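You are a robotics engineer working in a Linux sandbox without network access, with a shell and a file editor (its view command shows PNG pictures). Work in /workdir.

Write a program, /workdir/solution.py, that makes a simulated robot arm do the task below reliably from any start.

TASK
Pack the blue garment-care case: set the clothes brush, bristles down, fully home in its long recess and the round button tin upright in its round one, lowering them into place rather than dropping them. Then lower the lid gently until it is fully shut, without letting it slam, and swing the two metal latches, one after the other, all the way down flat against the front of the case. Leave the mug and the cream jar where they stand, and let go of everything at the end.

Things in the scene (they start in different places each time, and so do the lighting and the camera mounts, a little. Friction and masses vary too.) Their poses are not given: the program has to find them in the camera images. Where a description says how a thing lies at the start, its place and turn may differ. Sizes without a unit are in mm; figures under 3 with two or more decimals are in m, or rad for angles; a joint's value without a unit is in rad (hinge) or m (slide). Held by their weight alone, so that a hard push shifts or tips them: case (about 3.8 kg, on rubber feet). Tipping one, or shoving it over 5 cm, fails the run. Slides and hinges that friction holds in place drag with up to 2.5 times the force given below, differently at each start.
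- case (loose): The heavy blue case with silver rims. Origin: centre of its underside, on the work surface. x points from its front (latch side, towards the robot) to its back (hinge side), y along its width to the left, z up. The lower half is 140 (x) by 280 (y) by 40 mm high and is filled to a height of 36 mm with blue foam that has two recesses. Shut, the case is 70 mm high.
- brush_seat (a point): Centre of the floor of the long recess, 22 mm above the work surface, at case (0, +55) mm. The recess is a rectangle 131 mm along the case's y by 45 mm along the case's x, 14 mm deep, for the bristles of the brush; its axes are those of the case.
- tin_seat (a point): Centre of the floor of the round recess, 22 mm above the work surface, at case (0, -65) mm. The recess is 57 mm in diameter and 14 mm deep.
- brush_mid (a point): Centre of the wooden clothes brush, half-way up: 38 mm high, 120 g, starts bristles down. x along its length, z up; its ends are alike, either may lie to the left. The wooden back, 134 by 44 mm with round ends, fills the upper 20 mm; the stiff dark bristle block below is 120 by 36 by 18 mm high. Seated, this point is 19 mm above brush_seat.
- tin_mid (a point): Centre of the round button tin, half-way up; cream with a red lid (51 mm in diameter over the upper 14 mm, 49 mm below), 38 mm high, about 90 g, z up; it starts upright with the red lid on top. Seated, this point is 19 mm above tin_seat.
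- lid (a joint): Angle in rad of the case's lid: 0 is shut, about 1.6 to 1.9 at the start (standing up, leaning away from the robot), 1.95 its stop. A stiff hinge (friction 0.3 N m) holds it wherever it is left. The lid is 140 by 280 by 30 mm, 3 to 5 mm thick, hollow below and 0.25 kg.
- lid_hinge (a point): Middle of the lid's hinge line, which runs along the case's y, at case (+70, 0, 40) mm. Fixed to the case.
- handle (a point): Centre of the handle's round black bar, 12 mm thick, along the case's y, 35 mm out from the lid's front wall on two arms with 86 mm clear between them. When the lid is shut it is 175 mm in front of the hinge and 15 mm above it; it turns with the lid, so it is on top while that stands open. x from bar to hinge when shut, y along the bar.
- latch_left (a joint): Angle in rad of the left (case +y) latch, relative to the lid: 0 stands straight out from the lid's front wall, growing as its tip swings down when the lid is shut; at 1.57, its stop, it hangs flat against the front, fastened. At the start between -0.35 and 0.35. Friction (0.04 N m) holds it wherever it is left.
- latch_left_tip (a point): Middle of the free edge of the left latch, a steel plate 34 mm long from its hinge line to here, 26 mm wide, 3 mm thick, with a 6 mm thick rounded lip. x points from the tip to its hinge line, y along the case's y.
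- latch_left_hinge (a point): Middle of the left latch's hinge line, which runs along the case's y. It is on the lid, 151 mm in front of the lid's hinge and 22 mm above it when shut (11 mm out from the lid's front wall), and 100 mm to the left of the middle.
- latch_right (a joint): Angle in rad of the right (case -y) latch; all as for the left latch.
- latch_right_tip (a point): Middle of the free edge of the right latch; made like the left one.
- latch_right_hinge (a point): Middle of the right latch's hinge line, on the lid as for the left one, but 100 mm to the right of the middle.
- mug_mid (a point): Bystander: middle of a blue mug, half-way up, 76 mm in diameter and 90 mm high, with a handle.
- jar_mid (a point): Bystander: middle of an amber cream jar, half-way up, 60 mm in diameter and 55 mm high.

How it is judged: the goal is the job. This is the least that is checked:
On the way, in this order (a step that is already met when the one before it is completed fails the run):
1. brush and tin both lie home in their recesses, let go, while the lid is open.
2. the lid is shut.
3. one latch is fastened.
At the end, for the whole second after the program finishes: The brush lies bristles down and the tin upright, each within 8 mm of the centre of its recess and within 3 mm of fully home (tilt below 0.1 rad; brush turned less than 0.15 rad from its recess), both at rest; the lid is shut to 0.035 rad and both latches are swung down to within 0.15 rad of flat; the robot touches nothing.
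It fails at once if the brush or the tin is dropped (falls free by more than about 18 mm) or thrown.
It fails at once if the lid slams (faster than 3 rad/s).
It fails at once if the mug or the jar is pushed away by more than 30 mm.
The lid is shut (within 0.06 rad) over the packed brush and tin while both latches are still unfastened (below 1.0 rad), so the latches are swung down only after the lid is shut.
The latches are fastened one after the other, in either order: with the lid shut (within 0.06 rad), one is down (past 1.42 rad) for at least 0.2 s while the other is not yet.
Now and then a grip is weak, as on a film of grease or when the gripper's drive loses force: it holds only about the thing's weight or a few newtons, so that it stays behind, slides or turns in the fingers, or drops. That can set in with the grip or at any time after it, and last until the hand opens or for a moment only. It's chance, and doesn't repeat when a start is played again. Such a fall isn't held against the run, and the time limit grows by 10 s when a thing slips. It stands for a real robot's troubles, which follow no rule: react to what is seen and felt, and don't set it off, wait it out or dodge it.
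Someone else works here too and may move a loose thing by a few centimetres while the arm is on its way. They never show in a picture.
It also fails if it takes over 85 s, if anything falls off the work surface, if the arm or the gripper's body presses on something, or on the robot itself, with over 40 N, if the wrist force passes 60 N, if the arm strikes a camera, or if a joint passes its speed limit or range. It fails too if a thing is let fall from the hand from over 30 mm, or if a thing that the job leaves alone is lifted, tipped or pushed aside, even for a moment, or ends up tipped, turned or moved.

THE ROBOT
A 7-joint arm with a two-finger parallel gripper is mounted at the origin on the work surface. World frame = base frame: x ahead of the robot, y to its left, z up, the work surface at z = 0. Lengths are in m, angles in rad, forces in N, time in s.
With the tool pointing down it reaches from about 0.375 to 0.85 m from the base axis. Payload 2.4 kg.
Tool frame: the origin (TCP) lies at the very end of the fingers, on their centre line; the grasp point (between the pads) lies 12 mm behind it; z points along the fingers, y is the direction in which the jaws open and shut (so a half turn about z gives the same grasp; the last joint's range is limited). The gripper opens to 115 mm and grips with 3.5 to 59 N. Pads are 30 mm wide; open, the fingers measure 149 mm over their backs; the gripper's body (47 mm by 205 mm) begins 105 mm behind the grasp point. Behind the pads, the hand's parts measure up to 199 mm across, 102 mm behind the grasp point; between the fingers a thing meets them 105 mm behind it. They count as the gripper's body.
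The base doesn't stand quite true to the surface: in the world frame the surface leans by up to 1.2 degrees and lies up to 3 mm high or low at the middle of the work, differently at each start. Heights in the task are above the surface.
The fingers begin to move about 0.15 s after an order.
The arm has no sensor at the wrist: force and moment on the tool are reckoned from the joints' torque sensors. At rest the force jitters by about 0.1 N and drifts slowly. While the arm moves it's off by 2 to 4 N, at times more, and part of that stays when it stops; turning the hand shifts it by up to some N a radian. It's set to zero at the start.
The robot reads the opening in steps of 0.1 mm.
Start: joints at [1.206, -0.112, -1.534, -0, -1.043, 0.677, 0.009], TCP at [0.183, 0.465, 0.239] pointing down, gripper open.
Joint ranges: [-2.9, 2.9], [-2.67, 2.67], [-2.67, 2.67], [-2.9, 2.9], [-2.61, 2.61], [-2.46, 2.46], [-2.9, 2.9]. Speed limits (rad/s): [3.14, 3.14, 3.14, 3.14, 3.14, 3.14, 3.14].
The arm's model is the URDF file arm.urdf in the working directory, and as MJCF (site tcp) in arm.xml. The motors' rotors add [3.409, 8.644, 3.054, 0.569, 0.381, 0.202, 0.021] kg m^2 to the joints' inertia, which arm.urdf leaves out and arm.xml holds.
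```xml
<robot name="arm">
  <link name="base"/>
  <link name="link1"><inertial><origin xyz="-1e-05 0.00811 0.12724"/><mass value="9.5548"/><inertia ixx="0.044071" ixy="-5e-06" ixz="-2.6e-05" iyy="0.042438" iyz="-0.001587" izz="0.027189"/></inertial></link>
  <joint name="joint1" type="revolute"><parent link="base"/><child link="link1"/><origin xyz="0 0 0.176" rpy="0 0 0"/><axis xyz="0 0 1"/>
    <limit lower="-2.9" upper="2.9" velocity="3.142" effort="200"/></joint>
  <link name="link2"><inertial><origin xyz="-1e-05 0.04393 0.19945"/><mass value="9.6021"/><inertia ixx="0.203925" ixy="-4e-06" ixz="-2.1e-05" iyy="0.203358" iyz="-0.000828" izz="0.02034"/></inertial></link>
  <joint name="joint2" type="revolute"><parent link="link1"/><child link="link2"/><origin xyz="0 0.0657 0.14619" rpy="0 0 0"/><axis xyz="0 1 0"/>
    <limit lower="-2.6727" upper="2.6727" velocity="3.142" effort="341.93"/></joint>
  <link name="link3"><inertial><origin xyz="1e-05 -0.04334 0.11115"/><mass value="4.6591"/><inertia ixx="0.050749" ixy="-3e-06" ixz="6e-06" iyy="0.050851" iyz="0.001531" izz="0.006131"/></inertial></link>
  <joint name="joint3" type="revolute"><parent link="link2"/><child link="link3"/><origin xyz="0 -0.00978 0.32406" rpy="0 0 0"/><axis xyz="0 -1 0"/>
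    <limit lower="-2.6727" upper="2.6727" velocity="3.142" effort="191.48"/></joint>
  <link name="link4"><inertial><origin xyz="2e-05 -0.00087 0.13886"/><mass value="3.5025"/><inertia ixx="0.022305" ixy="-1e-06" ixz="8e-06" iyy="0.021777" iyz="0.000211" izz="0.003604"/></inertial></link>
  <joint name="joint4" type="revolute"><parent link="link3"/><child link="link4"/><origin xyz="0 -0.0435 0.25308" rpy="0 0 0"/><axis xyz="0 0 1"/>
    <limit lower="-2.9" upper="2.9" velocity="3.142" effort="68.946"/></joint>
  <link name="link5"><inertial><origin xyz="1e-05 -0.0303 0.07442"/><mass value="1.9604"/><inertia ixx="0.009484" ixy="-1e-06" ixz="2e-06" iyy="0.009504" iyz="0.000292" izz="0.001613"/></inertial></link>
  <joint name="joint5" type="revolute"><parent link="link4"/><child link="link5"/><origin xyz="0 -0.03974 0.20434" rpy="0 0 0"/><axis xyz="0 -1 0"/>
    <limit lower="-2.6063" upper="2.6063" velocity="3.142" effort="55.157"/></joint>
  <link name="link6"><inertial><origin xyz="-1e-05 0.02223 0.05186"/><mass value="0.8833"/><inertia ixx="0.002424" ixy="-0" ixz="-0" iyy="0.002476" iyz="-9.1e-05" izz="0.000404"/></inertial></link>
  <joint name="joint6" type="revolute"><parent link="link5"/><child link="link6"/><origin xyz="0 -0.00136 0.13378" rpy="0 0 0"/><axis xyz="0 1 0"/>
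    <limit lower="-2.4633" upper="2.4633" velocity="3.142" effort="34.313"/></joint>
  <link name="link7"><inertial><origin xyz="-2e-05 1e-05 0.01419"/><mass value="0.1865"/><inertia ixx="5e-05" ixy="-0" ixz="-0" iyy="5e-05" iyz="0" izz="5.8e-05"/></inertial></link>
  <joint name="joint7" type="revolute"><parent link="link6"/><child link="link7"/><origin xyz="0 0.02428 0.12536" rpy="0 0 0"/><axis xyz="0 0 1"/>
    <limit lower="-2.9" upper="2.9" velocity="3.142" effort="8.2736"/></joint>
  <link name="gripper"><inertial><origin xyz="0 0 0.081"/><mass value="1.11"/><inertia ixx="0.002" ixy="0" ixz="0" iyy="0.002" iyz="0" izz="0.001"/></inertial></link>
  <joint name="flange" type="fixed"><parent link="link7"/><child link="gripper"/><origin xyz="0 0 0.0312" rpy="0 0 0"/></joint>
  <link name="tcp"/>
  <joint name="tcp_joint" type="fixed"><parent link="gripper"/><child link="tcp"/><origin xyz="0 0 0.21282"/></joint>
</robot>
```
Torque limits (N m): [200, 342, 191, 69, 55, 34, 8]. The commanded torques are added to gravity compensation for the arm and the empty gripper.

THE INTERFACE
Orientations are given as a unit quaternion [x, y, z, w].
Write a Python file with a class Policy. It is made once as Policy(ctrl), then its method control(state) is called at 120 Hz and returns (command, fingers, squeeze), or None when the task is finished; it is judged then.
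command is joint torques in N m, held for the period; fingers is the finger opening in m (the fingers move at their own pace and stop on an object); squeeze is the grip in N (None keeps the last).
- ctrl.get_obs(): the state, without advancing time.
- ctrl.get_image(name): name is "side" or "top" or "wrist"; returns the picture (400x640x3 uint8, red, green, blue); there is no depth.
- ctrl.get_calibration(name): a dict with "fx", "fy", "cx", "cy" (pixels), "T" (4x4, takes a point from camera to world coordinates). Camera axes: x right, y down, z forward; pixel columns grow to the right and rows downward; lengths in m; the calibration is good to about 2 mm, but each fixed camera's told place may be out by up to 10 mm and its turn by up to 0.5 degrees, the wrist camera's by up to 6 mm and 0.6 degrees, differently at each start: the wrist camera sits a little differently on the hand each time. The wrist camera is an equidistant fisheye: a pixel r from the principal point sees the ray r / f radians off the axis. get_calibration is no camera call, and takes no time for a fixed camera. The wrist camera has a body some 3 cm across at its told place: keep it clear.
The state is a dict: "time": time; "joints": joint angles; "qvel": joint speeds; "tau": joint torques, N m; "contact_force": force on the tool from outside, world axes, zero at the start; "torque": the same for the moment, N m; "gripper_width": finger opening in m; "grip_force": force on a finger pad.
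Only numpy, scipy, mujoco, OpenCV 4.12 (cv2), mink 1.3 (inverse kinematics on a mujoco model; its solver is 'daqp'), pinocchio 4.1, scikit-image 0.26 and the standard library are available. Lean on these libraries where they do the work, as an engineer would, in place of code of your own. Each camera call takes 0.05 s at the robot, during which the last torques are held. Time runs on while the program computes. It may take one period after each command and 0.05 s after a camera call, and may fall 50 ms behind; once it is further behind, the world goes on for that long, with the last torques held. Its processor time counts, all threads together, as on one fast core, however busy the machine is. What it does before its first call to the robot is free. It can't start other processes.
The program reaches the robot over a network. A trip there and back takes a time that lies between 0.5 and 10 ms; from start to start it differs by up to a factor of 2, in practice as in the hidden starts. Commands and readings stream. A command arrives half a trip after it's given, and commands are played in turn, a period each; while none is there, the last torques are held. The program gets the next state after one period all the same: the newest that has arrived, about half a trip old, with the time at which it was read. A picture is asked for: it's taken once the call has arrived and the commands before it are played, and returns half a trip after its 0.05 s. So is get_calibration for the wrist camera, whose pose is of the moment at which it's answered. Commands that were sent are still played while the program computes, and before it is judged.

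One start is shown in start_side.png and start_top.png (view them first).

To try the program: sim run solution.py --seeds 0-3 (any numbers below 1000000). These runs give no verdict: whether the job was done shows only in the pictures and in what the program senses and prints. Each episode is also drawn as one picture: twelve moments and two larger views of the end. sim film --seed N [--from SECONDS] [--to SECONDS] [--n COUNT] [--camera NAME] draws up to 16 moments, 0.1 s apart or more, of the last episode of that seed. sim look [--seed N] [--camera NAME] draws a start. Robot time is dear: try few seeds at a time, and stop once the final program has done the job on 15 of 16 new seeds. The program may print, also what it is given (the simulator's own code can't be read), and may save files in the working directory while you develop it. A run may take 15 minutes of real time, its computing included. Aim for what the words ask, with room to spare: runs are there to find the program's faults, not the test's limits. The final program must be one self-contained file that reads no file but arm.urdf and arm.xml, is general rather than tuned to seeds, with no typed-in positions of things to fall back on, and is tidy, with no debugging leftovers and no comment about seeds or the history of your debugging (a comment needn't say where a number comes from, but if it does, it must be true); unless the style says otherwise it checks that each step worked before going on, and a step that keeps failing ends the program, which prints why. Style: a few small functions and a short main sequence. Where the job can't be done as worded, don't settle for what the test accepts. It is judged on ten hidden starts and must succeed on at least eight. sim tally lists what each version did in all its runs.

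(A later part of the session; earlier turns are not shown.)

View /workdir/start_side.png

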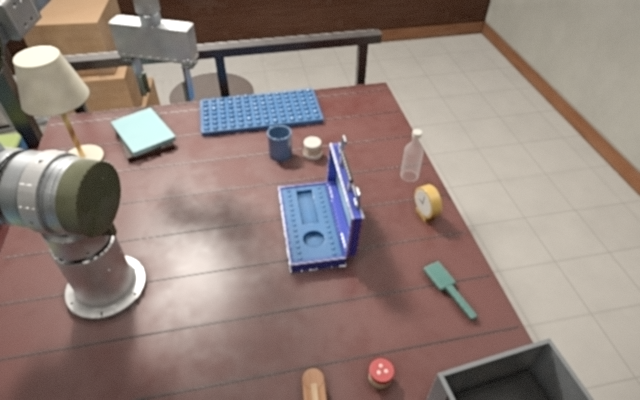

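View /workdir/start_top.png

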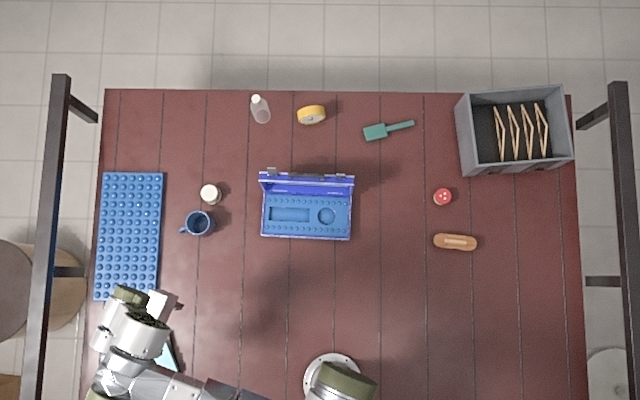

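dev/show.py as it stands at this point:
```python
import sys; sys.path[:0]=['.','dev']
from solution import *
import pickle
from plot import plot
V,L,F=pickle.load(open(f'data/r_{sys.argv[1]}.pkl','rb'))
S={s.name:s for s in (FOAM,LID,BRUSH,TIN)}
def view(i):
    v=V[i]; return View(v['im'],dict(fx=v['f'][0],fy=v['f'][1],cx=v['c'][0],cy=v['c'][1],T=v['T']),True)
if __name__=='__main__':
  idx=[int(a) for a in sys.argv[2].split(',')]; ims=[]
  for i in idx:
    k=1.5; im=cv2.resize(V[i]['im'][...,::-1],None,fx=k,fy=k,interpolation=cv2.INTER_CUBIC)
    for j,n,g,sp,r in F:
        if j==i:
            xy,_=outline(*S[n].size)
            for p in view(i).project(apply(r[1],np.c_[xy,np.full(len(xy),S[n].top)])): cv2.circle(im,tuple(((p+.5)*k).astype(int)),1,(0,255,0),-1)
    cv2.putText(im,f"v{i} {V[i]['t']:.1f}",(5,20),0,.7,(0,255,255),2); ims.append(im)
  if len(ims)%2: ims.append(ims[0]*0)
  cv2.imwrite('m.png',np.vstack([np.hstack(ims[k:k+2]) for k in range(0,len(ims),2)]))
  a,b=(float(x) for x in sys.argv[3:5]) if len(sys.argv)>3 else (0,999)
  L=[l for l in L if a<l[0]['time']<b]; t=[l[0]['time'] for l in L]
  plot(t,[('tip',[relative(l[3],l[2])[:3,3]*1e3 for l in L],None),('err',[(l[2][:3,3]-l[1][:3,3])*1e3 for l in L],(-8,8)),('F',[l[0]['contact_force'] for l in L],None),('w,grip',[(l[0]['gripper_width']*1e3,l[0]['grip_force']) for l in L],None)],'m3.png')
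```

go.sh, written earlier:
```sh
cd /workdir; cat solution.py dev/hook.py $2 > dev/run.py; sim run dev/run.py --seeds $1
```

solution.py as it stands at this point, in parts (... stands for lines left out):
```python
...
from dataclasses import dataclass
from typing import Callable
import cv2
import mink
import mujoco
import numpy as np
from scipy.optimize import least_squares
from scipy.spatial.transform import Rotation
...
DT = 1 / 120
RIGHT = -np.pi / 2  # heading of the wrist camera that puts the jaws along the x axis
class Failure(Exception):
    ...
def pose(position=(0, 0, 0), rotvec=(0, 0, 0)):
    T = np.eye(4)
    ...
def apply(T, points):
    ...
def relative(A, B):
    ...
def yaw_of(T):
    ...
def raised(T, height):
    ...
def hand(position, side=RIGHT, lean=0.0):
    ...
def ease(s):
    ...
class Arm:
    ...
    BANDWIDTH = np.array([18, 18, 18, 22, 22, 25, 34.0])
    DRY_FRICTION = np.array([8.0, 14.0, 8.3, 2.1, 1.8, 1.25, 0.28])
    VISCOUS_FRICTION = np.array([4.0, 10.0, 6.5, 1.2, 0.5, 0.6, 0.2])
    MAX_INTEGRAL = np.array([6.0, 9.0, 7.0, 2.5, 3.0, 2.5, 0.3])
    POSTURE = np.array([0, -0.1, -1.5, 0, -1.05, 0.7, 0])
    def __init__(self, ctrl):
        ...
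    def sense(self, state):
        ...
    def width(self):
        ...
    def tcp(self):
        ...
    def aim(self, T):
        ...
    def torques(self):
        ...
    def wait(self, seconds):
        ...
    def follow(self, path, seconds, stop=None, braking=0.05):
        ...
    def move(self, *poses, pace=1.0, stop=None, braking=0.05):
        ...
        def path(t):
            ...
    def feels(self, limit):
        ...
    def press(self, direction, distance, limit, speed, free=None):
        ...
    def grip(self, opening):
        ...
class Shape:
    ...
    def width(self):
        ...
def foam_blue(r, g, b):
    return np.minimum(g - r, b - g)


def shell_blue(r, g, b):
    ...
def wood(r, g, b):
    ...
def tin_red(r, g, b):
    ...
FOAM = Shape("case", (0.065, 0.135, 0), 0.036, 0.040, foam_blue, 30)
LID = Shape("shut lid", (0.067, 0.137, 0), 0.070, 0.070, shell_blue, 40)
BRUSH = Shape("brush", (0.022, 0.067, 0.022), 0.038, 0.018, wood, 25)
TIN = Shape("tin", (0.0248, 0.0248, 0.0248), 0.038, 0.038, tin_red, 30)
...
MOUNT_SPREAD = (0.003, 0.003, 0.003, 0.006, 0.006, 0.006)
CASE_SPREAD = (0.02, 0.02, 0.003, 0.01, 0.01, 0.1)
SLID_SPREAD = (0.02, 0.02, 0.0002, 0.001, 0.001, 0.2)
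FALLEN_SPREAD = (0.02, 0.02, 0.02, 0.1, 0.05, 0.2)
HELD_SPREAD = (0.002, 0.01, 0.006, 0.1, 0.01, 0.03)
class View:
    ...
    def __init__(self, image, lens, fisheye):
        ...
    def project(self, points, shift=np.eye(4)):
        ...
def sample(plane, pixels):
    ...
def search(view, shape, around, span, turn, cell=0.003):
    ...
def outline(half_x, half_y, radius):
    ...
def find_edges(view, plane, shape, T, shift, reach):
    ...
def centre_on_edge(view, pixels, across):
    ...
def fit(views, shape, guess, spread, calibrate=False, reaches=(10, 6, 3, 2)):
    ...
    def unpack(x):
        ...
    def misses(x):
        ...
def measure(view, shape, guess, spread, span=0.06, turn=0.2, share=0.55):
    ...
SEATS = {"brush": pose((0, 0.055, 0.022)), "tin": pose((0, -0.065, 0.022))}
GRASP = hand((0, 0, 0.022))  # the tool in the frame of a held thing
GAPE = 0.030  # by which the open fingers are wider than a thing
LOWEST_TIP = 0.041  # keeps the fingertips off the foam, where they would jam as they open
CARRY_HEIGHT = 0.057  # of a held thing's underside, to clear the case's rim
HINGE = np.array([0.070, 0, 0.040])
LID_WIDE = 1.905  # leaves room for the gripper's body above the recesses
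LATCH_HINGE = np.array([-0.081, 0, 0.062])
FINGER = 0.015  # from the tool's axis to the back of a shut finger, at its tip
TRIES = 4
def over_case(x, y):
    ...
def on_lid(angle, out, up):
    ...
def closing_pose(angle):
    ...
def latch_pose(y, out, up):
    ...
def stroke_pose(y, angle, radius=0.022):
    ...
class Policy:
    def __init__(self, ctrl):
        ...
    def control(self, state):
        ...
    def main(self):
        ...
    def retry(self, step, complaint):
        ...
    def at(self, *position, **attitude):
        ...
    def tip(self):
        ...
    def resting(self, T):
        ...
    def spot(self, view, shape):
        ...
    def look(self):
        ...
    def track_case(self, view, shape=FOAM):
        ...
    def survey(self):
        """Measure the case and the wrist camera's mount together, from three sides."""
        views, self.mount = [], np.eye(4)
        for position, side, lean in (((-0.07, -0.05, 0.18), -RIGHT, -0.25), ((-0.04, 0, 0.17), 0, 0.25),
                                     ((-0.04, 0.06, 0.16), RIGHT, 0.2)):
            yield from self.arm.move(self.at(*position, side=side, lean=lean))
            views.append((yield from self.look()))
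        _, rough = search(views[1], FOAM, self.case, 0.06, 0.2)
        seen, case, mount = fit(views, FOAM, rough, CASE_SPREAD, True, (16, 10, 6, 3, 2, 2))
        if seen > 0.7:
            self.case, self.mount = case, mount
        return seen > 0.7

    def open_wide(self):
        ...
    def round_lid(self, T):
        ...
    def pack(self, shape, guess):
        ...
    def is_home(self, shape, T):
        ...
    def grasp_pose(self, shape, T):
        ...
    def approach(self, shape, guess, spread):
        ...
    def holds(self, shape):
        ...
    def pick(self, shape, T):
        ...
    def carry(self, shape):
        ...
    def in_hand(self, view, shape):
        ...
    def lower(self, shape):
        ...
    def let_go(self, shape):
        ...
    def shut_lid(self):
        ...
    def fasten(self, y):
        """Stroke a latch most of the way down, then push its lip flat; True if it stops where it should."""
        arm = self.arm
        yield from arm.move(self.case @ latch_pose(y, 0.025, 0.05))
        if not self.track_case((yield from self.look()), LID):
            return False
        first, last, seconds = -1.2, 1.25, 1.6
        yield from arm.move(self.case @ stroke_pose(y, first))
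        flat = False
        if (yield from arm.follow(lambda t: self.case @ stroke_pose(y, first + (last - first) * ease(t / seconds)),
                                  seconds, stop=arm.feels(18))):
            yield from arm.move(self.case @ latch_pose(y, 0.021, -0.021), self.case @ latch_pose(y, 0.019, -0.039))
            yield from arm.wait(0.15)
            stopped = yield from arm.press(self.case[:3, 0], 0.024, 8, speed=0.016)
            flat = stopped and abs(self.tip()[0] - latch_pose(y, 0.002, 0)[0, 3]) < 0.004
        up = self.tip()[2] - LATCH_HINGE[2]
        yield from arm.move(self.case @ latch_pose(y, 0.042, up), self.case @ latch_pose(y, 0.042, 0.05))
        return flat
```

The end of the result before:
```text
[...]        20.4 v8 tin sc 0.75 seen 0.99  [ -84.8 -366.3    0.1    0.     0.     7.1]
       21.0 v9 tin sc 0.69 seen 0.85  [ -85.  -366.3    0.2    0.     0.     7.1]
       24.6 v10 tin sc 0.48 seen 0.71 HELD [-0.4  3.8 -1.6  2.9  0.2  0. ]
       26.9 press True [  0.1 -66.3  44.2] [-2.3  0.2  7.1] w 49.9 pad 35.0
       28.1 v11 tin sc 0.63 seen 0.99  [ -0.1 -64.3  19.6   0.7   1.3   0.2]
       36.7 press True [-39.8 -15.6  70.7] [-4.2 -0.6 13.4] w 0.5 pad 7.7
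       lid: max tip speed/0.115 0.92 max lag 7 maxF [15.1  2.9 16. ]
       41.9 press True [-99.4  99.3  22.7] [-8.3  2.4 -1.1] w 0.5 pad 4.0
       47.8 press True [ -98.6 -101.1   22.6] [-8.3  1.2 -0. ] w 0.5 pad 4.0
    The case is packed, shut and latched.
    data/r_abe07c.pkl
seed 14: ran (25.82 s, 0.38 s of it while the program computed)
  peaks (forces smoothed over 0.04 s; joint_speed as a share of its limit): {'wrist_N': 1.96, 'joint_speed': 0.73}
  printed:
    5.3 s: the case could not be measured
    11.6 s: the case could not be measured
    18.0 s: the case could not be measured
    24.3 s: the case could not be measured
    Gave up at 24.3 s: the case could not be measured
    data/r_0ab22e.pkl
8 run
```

```bash
cd /workdir; grep -A12 "seed 14:" log1.txt; grep " v2 case" log1.txt;  grep -E "shut lid" log1.txt | awk '{print $6,$8}' | tr '\n' ';'; python dev/show.py 0ab22e 0,1,2,11
```

View /workdir/m.png

```text
seed 14: ran (25.82 s, 0.38 s of it while the program computed)
  peaks (forces smoothed over 0.04 s; joint_speed as a share of its limit): {'wrist_N': 1.96, 'joint_speed': 0.73}
  printed:
        5.3 v2 case sc 0.63 seen 0.64  [ 2.8 -6.9 -0.8 -0.2 -0.  -0.4] [534.   23.8  -0.8  -0.2  -0.1  10.2] [-1.4 -2.9  1.1  0.2  0.2  0.1]
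    5.3 s: the case could not be measured
       11.6 v5 case sc 0.63 seen 0.64  [ 2.8 -6.8 -0.8 -0.2 -0.1 -0.4] [534.   23.8  -0.8  -0.2  -0.1  10.2] [-1.4 -3.   1.1  0.2  0.2  0.1]
    11.6 s: the case could not be measured
       18.0 v8 case sc 0.63 seen 0.65  [ 2.8 -6.8 -0.7 -0.3 -0.1 -0.4] [534.   23.8  -0.7  -0.3  -0.1  10.2] [-1.4 -3.   1.   0.2  0.2  0.1]
    18.0 s: the case could not be measured
       24.3 v11 case sc 0.63 seen 0.65  [ 2.8 -6.8 -0.7 -0.2 -0.1 -0.3] [534.   23.8  -0.7  -0.2  -0.1  10.2] [-1.4 -2.9  0.9  0.2  0.2  0.1]
    24.3 s: the case could not be measured
    Gave up at 24.3 s: the case could not be measured
    data/r_0ab22e.pkl
        5.0 v2 case sc 0.60 seen 0.93  [-1.   4.7  2.4  0.9  0.2 -0.9] [544.6 139.7   2.4   0.9   0.1  -8. ] [ 2.2 -1.9  1.   0.3 -0.1  0.4]
        5.0 v2 case sc 0.64 seen 0.89  [-1.   4.4 -1.3  0.   0.4  1. ] [548.5 164.2  -1.3  -0.    0.4   8. ] [ 2.1 -3.   1.1  0.1 -0.1 -0. ]
        5.1 v2 case sc 0.62 seen 0.71  [-11.   -0.3  -1.9   0.    0.2   0.6] [519.1  88.3  -1.9   0.    0.2   7.7] [-1.3 -1.3  2.6 -0.1 -0.2  0.2]
        5.2 v2 case sc 0.69 seen 0.91  [ 3.3 -1.8 -0.2  0.2  0.7  0.4] [572.9  37.6  -0.2   0.3   0.7 -10.1] [ 4.  -3.4 -3.   0.2  0.2  0.3]
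        5.0 v2 case sc 0.77 seen 0.90  [15.7  2.8 -4.3 -0.1 -0.5  0.5] [481.   43.9  -4.3  -0.1  -0.5 -13.6] [-0.9 -5.  -2.6  0.2 -0.4  0.1]
        5.0 v2 case sc 0.58 seen 0.82  [  3.5 -10.4   1.3  -0.3  -0.1   1.3] [521.5  94.2   1.3  -0.3  -0.   -9.3] [ 0.1 -0.1  3.3  0.1  0.2 -0. ]
        4.9 v2 case sc 0.63 seen 0.83  [-10.7  -6.    0.2   0.3   0.5   0. ] [528.7 135.4   0.2   0.3   0.5  -7. ] [-1.9 -1.   2.9  0.  -0.3  0. ]
        5.3 v2 case sc 0.63 seen 0.64  [ 2.8 -6.9 -0.8 -0.2 -0.  -0.4] [534.   23.8  -0.8  -0.2  -0.1  10.2] [-1.4 -2.9  1.1  0.2  0.2  0.1]
0.63 0.57;0.46 0.50;0.71 0.77;0.68 0.79;0.48 0.52;0.79 1.00;0.69 0.79;0.52 0.53;0.81 0.93;0.64 0.81;0.49 0.52;0.74 0.99;0.69 0.80;0.51 0.53;0.81 1.00;0.65 0.35;0.41 0.38;0.73 0.66;0.66 0.77;0.51 0.54;0.81 1.00;
```

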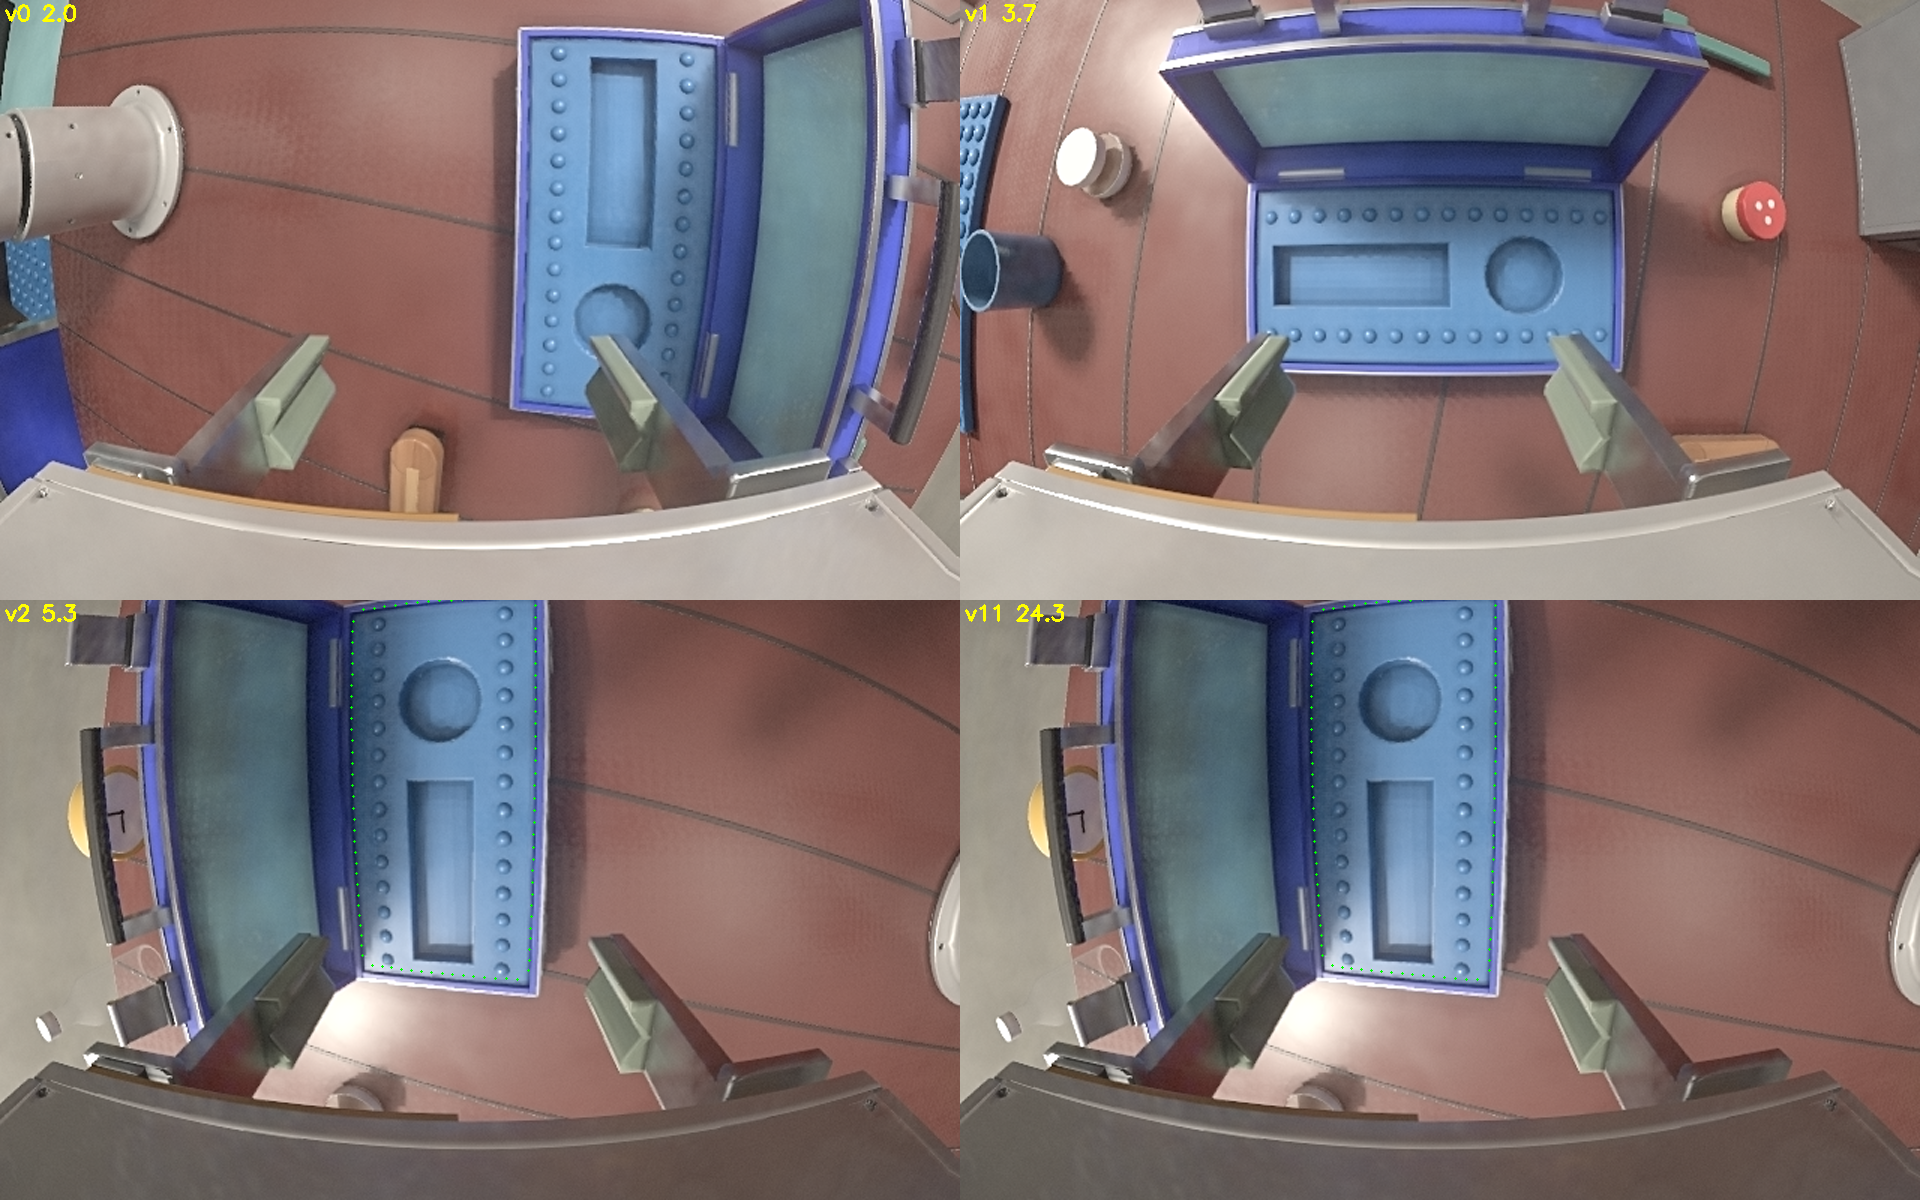

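```bash
cd /workdir; cat > dev/t3.py <<'E'
import sys,glob,pickle; sys.path[:0]=['.']
from solution import *
import os
np.set_printoptions(precision=2,suppress=True,linewidth=220)
D=[pickle.load(open(f,'rb')) for f in sorted(glob.glob('data/r_*'),key=os.path.getmtime)[3:]]
def view(v): return View(v['im'],dict(fx=v['f'][0],fy=v['f'][1],cx=v['c'][0],cy=v['c'][1],T=v['T']),True)
for nm,col in dict(old=foam_blue,a=lambda r,g,b:np.minimum(1.6*(g-r)-.6*(b-g),b-g),b=lambda r,g,b:np.minimum(2*(g-r)-(b-g),b-g),c=lambda r,g,b:np.minimum(1.4*(g-r)-.4*(b-g),1.3*(b-g))).items():
    FOAM.colour=col; A=[];Z=[];Mn=[]
    for V,L,F in D:
        r=fit([view(v) for v in V[:3]],FOAM,F[0][2],CASE_SPREAD,True,(16,10,6,3,2,2)); A.append(r[0]); Z.append((r[1]-F[0][4][1])[2,3]*1e3)
        Mn.append(min([fit([view(V[j])],FOAM,g,sp)[0] for j,n,g,sp,_ in F if n=='case' and sp==SLID_SPREAD or n=='case' and sp[2]<.001] or [9]))
    print(nm,np.array(A),'\n  dz',np.array(Z),'\n  min',np.array(Mn))
ims=[]
for V,L,F in D:
    for j,n,g,sp,r in F:
        if n=='shut lid' and r[0]<.45: ims.append(V[j]['im'][...,::-1]); print(r[0])
cv2.imwrite('m.png',np.hstack(ims[:3]))
E
python dev/t3.py
```

View /workdir/m.png

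```text
old [0.92 0.84 0.9  0.92 0.91 0.93 0.89 0.71 0.64 0.82 0.9  0.83] 
  dz [0. 0. 0. 0. 0. 0. 0. 0. 0. 0. 0. 0.] 
  min [0.43 0.39 0.4  0.31 0.43 0.38 0.43 0.35 9.   0.33 0.44 0.41]
a [0.93 0.92 0.91 0.94 0.94 0.93 0.93 0.89 0.88 0.89 0.94 0.86] 
  dz [-0.91 -1.35 -1.14 -0.9  -1.   -1.06 -0.79 -1.45 -0.97 -0.93 -1.17 -0.79] 
  min [0.43 0.39 0.39 0.41 0.43 0.43 0.44 0.36 9.   0.4  0.44 0.38]
b [0.93 0.92 0.92 0.9  0.93 0.93 0.93 0.88 0.87 0.89 0.93 0.85] 
  dz [-1.68 -2.2  -2.83 -1.5  -1.94 -1.97 -1.66 -2.55 -2.17 -1.82 -1.94 -2.11] 
  min [0.41 0.35 0.38 0.43 0.43 0.43 0.44 0.31 9.   0.38 0.43 0.37]
c [0.94 0.92 0.93 0.93 0.94 0.94 0.93 0.9  0.89 0.89 0.94 0.86] 
  dz [-0.42 -0.71 -0.35 -0.29 -0.51 -0.22 -0.44 -0.7  -0.51 -0.58 -0.67 -0.37] 
  min [0.44 0.39 0.4  0.41 0.43 0.43 0.44 0.36 9.   0.4  0.44 0.38]
0.3541666666666667
0.375
```

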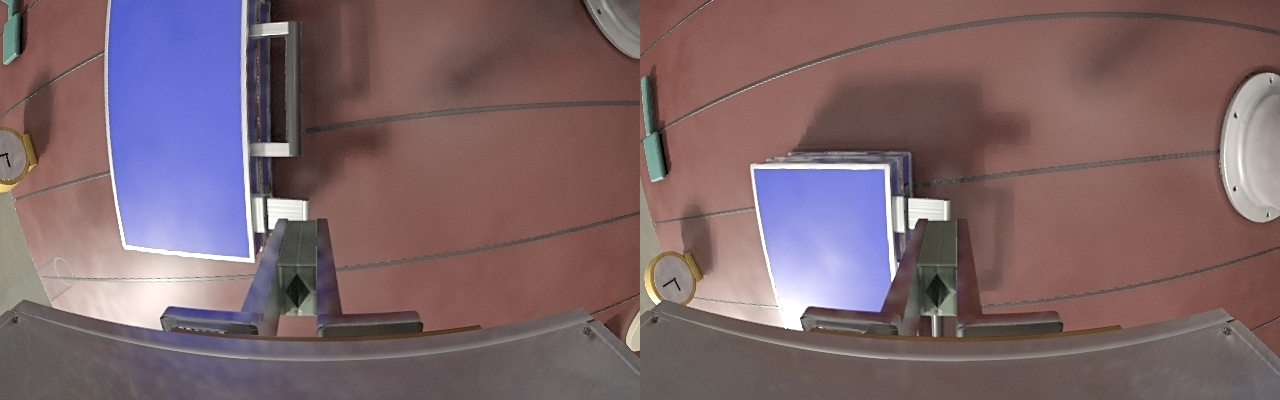

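```bash
cd /workdir; python - <<'E'
s=open('solution.py').read()
def rep(a,b):
    global s
    assert s.count(a)==1,a
    s=s.replace(a,b)
rep("return np.minimum(g - r, b - g)","return np.minimum(1.4 * (g - r) - 0.4 * (b - g), 1.3 * (b - g))")
rep("((-0.04, 0, 0.17), 0, 0.25)","((-0.055, 0, 0.17), 0, 0.25)")
rep("((-0.04, 0.06, 0.16), RIGHT, 0.2)","((-0.04, 0.04, 0.16), RIGHT, 0.2)")
rep("""        if seen > 0.7:
            self.case, self.mount = case, mount
        return seen > 0.7
""","""        if seen < 0.55:
            self.case = rough
            return False
        self.case, self.mount = case, mount
        return True
""")
rep("""        if not self.track_case((yield from self.look()), LID):
            return False
""","""        self.track_case((yield from self.look()), LID)
""")
open('solution.py','w').write(s)
E
cat > dev/drop.py <<'E'
_H=Policy
class Policy(_H):
    armed=None; until=None
    def carry(s,shape):
        if shape.name not in G:
            G[shape.name]=1; s.armed=float(np.random.default_rng().choice([-.2,-.17,-.15,-.13,-.1,-.03] if shape is BRUSH else [-.19,-.16,-.145,-.13,-.11,-.09])); s.shape=shape
        return (yield from super().carry(shape))
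    def shut_lid(s):
        raise Failure('TEST END OK')
        yield
    def control(s,st):
        r=super().control(st)
        if r is None: return r
        if s.armed is not None and s.tip()[1]>s.armed-0.03:
            print('   DROP',s.shape.name,s.armed); s.armed=None; s.until=st['time']+0.12
        if s.until and st['time']<s.until: r=(r[0],s.shape.width+.004,r[2])
        return r
E
bash dev/go.sh 14-19 dev/drop.py > log2.txt; grep -v -E "case sc|shut lid sc|drawn" log2.txt
```

```text
seed 14: ran (32.18 s, 0.27 s of it while the program computed)
  peaks (forces smoothed over 0.04 s; joint_speed as a share of its limit): {'wrist_N': 7.56, 'joint_speed': 0.71}
  printed:
       10.3 v4 brush sc 0.57 seen 0.99  [-160.6 -252.6    0.    -0.    -0.    -5.6]
       10.9 v5 brush sc 0.59 seen 0.85  [-161.  -252.2   -0.    -0.    -0.    -5.7]
       DROP brush -0.03
       CARRY True min grip 0.0 tip [  0.  -19.2  79.1]
       14.4 v6 brush sc 0.58 seen 0.26 HELD [  9.3  -2.7 -12.5   1.4   0.2  -0.6]
       16.1 v7 brush sc 0.84 seen 1.00  [  4.3 -21.7  33.6   1.6   1.6   9.1]
       16.6 v8 brush sc 0.87 seen 1.00  [  3.1 -22.1  34.6  -0.9  -0.5   8.4]
    16.6 s: the brush is not home
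       19.2 v9 brush sc 0.85 seen 0.85 HELD [-0.2 -0.8  0.6 -1.3 -0.  -0.3]
       21.8 press True [ 0.3 54.5 42.7] [-0.2  0.6  7.7] w 43.8 pad 35.0
       23.1 v10 brush sc 0.84 seen 1.00  [ 1.3 53.4 21.3 -0.2 -1.1 -0.1]
       24.5 v11 tin sc 0.66 seen 0.98  [  57.8 -284.     0.1    0.     0.   -10.3]
       25.1 v12 tin sc 0.60 seen 0.95  [  57.3 -283.9    0.2    0.     0.   -10.3]
       DROP tin -0.11
       CARRY False min grip 0.0 tip [  0.1 -64.8  79. ]
       30.7 v13 tin sc 0.64 seen 1.00  [ -1.2 -64.1  20.7  -0.4   1.8  -0.2]
    Gave up at 30.7 s: TEST END OK
    data/r_f8c702.pkl
seed 15: ran (41.8 s, 0.28 s of it while the program computed)
  peaks (forces smoothed over 0.04 s; joint_speed as a share of its limit): {'wrist_N': 5.17, 'joint_speed': 0.79}
  printed:
       10.6 v4 brush sc 0.68 seen 1.00  [ -28.7 -535.8   -0.1   -0.    -0.    -6.2]
       11.2 v5 brush sc 0.68 seen 0.85  [ -29.5 -535.4   -0.2   -0.    -0.    -6.3]
       CARRY False min grip 0.0 tip [ -30.  -535.    57.1]
       15.1 v6 brush sc 0.67 seen 1.00  [ -28.4 -535.8   -1.2   -1.    -1.    -6.4]
       15.7 v7 brush sc 0.67 seen 1.00  [ -29.5 -534.6   -2.8   -0.6   -2.    -6.4]
    15.7 s: the brush is not home
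       DROP brush -0.03
       CARRY False min grip 0.0 tip [ -0.1 -20.1  79. ]
       22.1 v8 brush sc 0.83 seen 1.00  [  7.1 -25.5  34.8   2.5  -1.4   2.2]
       22.6 v9 brush sc 0.88 seen 1.00  [  5.4 -27.   33.6   1.8  -1.9   2.1]
    22.6 s: the brush is not home
       25.1 v10 brush sc 0.83 seen 0.85 HELD [ 0.2  0.7  1.1  0.3 -0.1 -0.2]
       27.7 press True [ 0.1 54.7 42.3] [-1.6  0.3  7.1] w 43.8 pad 35.0
       29.0 v11 brush sc 0.87 seen 1.00  [ 2.1 56.1 22.   2.1 -1.8 -0.1]
       30.6 v12 tin sc 0.57 seen 1.00  [  94.8 -402.1    0.     0.     0.    13.2]
       31.2 v13 tin sc 0.48 seen 0.74  [  94.1 -402.4    0.1    0.     0.    17. ]
       DROP tin -0.13
       CARRY False min grip 0.0 tip [ -0.2 -65.5  79. ]
       37.0 v14 tin sc 0.18 seen 0.13  [  1.2 -68.9  31.1  -0.4  -0.2   0.1]
       37.7 v15 tin sc 0.18 seen 0.13  [  0.6 -73.1  40.2  -0.6  -0.3   0.1]
       38.1 v16 tin sc 0.17 seen 0.14  [ -0.6 -73.9  40.1  -0.7  -0.3   0.1]
       38.6 v17 tin sc 0.17 seen 0.14  [ -0.5 -74.5  41.5  -0.7  -0.4   0.1]
       39.0 v18 tin sc 0.17 seen 0.14  [ -0.5 -74.2  40.7  -0.7  -0.3   0.1]
       39.4 v19 tin sc 0.17 seen 0.14  [ -0.6 -74.3  40.8  -0.7  -0.3   0.1]
       39.9 v20 tin sc 0.17 seen 0.14  [ -0.6 -74.3  41.   -0.7  -0.3   0.1]
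       40.3 v21 tin sc 0.17 seen 0.14  [ -0.5 -74.   40.5  -0.7  -0.3   0.1]
    Gave up at 40.3 s: the tin was not found standing upright
    data/r_2095cb.pkl
seed 16: ran (33.74 s, 0.24 s of it while the program computed)
  peaks (forces smoothed over 0.04 s; joint_speed as a share of its limit): {'wrist_N': 7.74, 'joint_speed': 0.7}; upsets: ['brush was moved 20 mm at 1.6 s']
  printed:
       10.5 v4 brush sc 0.65 seen 1.00  [  39.  -243.    -0.1   -0.    -0.    33.9]
       11.1 v5 brush sc 0.66 seen 0.96  [  37.8 -243.2   -0.1   -0.    -0.    33.5]
       DROP brush -0.13
       CARRY False min grip 0.0 tip [ -0.4 -23.7  78.7]
       16.9 v6 brush sc 0.84 seen 1.00  [  1.6 -75.8  38.   -1.2  -0.9  -0.5]
       17.5 v7 brush sc 0.91 seen 1.00  [  1.1 -75.2  36.9  -2.3  -1.3  -0.7]
    17.5 s: the brush is not home
       20.3 v8 brush sc 0.88 seen 0.93 HELD [ 0.4 -0.3 -0.  -2.3 -0.1 -0. ]
       22.8 press True [ 0.  53.8 45. ] [-1.6 -0.   6.9] w 43.8 pad 35.0
       24.1 v9 brush sc 0.91 seen 1.00  [ 1.2 54.5 21.5  0.5 -0.5 -0.1]
       25.9 v10 tin sc 0.59 seen 1.00  [-112.9 -435.     0.1    0.    -0.     4.5]
       26.5 v11 tin sc 0.64 seen 0.95  [-113.3 -434.8    0.1    0.    -0.     4.5]
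       DROP tin -0.09
       CARRY False min grip 0.0 tip [ -0.3 -65.2  78.9]
       32.3 v12 tin sc 0.66 seen 0.99  [  0.2 -62.1  19.2  -0.1   1.7  -0. ]
    Gave up at 32.3 s: TEST END OK
    data/r_30c93d.pkl
seed 17: ran (42.51 s, 0.32 s of it while the program computed)
  peaks (forces smoothed over 0.04 s; joint_speed as a share of its limit): {'wrist_N': 6.44, 'joint_speed': 0.7}
  printed:
       10.4 v4 brush sc 0.71 seen 1.00  [ -78.3 -309.2   -0.1   -0.    -0.    12.6]
       10.9 v5 brush sc 0.73 seen 0.91  [ -78.9 -308.5   -0.2   -0.    -0.    12.6]
       DROP brush -0.2
       CARRY True min grip 0.0 tip [ -0.6 -20.2  78.5]
       14.5 v6 brush sc 0.76 seen 0.96 HELD [  0.5 -24.7 -12.5   6.5   0.1  -0.2]
       16.2 press True [-0.9 83.9 67.1] [-0.7  1.3  6.5] w 43.7 pad 35.0
       17.5 v7 brush sc 0.85 seen 1.00  [  1.4  57.   30.3 -10.   -0.7   0.2]
       18.1 v8 brush sc 0.87 seen 1.00  [-0.3 56.2 30.  -8.9 -0.3  0.1]
    18.1 s: the brush is not home
       21.0 v9 brush sc 0.83 seen 0.91 HELD [ 0.7  0.2  0.4 -1.2 -0.1 -0.1]
       23.6 press True [-0.4 53.8 43.2] [ 1.  -0.7  5.3] w 43.8 pad 35.0
       24.9 v10 brush sc 0.86 seen 1.00  [ 0.5 54.1 21.8  0.3  0.6 -0.1]
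       26.4 v11 tin sc 0.81 seen 0.95  [  79.3 -330.4    0.1    0.    -0.     3.9]
       27.0 v12 tin sc 0.80 seen 0.96  [  79.2 -330.3    0.1    0.    -0.     4. ]
       DROP tin -0.19
       CARRY False min grip 0.0 tip [ -0.1 -92.2  78.9]
       32.5 v13 tin sc 0.76 seen 0.93  [   0.4 -169.1    3.9    8.1    2.    -0.7]
       33.2 v14 tin sc 0.68 seen 0.88  [   2.5 -170.8    0.1    8.7   -2.7    0.5]
    33.2 s: the tin is not home
       37.5 v15 tin sc 0.51 seen 0.78 HELD [ 0.8 -1.4 -2.3 -5.7 -0.3  0.1]
       39.7 press True [ -0.4 -66.4  45.1] [ 0.2 -0.9  6.8] w 50.0 pad 35.0
       41.0 v16 tin sc 0.76 seen 1.00  [  2.  -64.4  19.5   1.8  -1.7  -0.2]
    Gave up at 41.0 s: TEST END OK
    data/r_381165.pkl
seed 18: ran (34.52 s, 0.25 s of it while the program computed)
  peaks (forces smoothed over 0.04 s; joint_speed as a share of its limit): {'wrist_N': 8.03, 'joint_speed': 0.75}; upsets: ['brush was moved 35 mm at 9.6 s']
  printed:
       10.5 v4 brush sc 0.71 seen 0.88  [  27.9 -299.1   -0.1   -0.    -0.    24.2]
       11.1 v5 brush sc 0.69 seen 1.00  [  27.1 -299.5   -0.1   -0.    -0.    23.9]
       DROP brush -0.2
       CARRY False min grip 0.0 tip [  -0.9 -108.1   78.6]
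       16.3 v6 brush sc 0.69 seen 1.00  [   0.1 -206.5    3.     2.5   -0.3   -0.9]
       17.1 v7 brush sc 0.79 seen 0.97  [   0.1 -207.2    2.1   -2.2   -0.7   -1.1]
    17.1 s: the brush is not home
       21.2 v8 brush sc 0.92 seen 0.99 HELD [ 0.2  0.9 -2.8 -0.9 -0.1 -0.2]
       23.8 press True [ 0.  53.5 46.5] [-2.4  0.7  7.6] w 43.8 pad 35.0
       25.1 v9 brush sc 0.92 seen 1.00  [ 1.6 53.5 23.2 -1.6 -1.6 -0.1]
       26.6 v10 tin sc 0.78 seen 1.00  [ 137.3 -385.2    0.1    0.    -0.    12.4]
       27.2 v11 tin sc 0.75 seen 0.77  [ 136.9 -385.2    0.3    0.    -0.    12.4]
       DROP tin -0.145
       CARRY False min grip 0.0 tip [ -0.5 -66.   78.8]
       33.0 v12 tin sc 0.74 seen 1.00  [  0.7 -62.3  21.5   1.2   1.1   0. ]
    Gave up at 33.0 s: TEST END OK
    data/r_4ec820.pkl
seed 19: ran (36.78 s, 0.27 s of it while the program computed)
  peaks (forces smoothed over 0.04 s; joint_speed as a share of its limit): {'wrist_N': 5.78, 'joint_speed': 0.8}
  printed:
       10.2 v4 brush sc 0.69 seen 1.00  [  11.8 -425.1    0.     0.     0.    15.7]
       10.8 v5 brush sc 0.69 seen 1.00  [  11.2 -424.4    0.    -0.    -0.    15.8]
       DROP brush -0.1
       CARRY False min grip 0.0 tip [ -0.4 -20.   79. ]
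       16.7 v6 brush sc 0.88 seen 1.00  [ -1.9 -52.4  36.6   0.7   0.2   0.8]
       17.3 v7 brush sc 0.90 seen 1.00  [ -2.4 -52.1  35.1  -0.1  -0.3   0.8]
    17.3 s: the brush is not home
       19.9 v8 brush sc 0.88 seen 0.97 HELD [ 0.5  0.7 -0.  -0.5 -0.  -0.3]
       22.6 press False [-0.4 54.3 41.4] [-0.4 -1.   1. ] w 43.8 pad 35.0
       23.9 v9 brush sc 0.90 seen 1.00  [ 0.5 55.6 21.5  1.7 -0.1 -0.3]
       25.5 v10 tin sc 0.80 seen 1.00  [ 209.9 -328.3    0.1    0.    -0.    13.1]
       26.1 v11 tin sc 0.76 seen 0.90  [ 209.3 -328.7    0.2    0.    -0.    13.2]
       DROP tin -0.13
       CARRY False min grip 0.0 tip [ -0.3 -65.2  78.9]
       32.0 v12 tin sc 0.25 seen 0.13  [  1.4 -69.   32.9  -0.5  -0.3   0.2]
       32.7 v13 tin sc 0.24 seen 0.15  [  1.1 -70.7  35.5  -0.2  -0.3   0.2]
       33.2 v14 tin sc 0.23 seen 0.14  [  0.4 -71.9  38.1   0.   -0.4   0.2]
       33.6 v15 tin sc 0.24 seen 0.14  [  0.3 -71.6  37.3  -0.2  -0.3   0.2]
       34.0 v16 tin sc 0.24 seen 0.14  [  0.4 -72.1  39.   -0.1  -0.4   0.2]
       34.5 v17 tin sc 0.24 seen 0.13  [  0.3 -71.2  36.4  -0.1  -0.3   0.2]
       34.9 v18 tin sc 0.23 seen 0.14  [  0.4 -71.3  36.8  -0.2  -0.3   0.1]
       35.3 v19 tin sc 0.23 seen 0.14  [  0.4 -70.7  35.2  -0.1  -0.3   0.1]
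    Gave up at 35.3 s: the tin was not found standing upright
    data/r_2bf94e.pkl
6 run
```

```bash
cd /workdir; python dev/show.py 2095cb 14,15 ; cp m.png m2.png; python dev/show.py 2bf94e 12,13; python -c "
import cv2,numpy as np; cv2.imwrite('m.png',np.vstack([cv2.imread('m2.png'),cv2.imread('m.png')]))"
```

View /workdir/m.png

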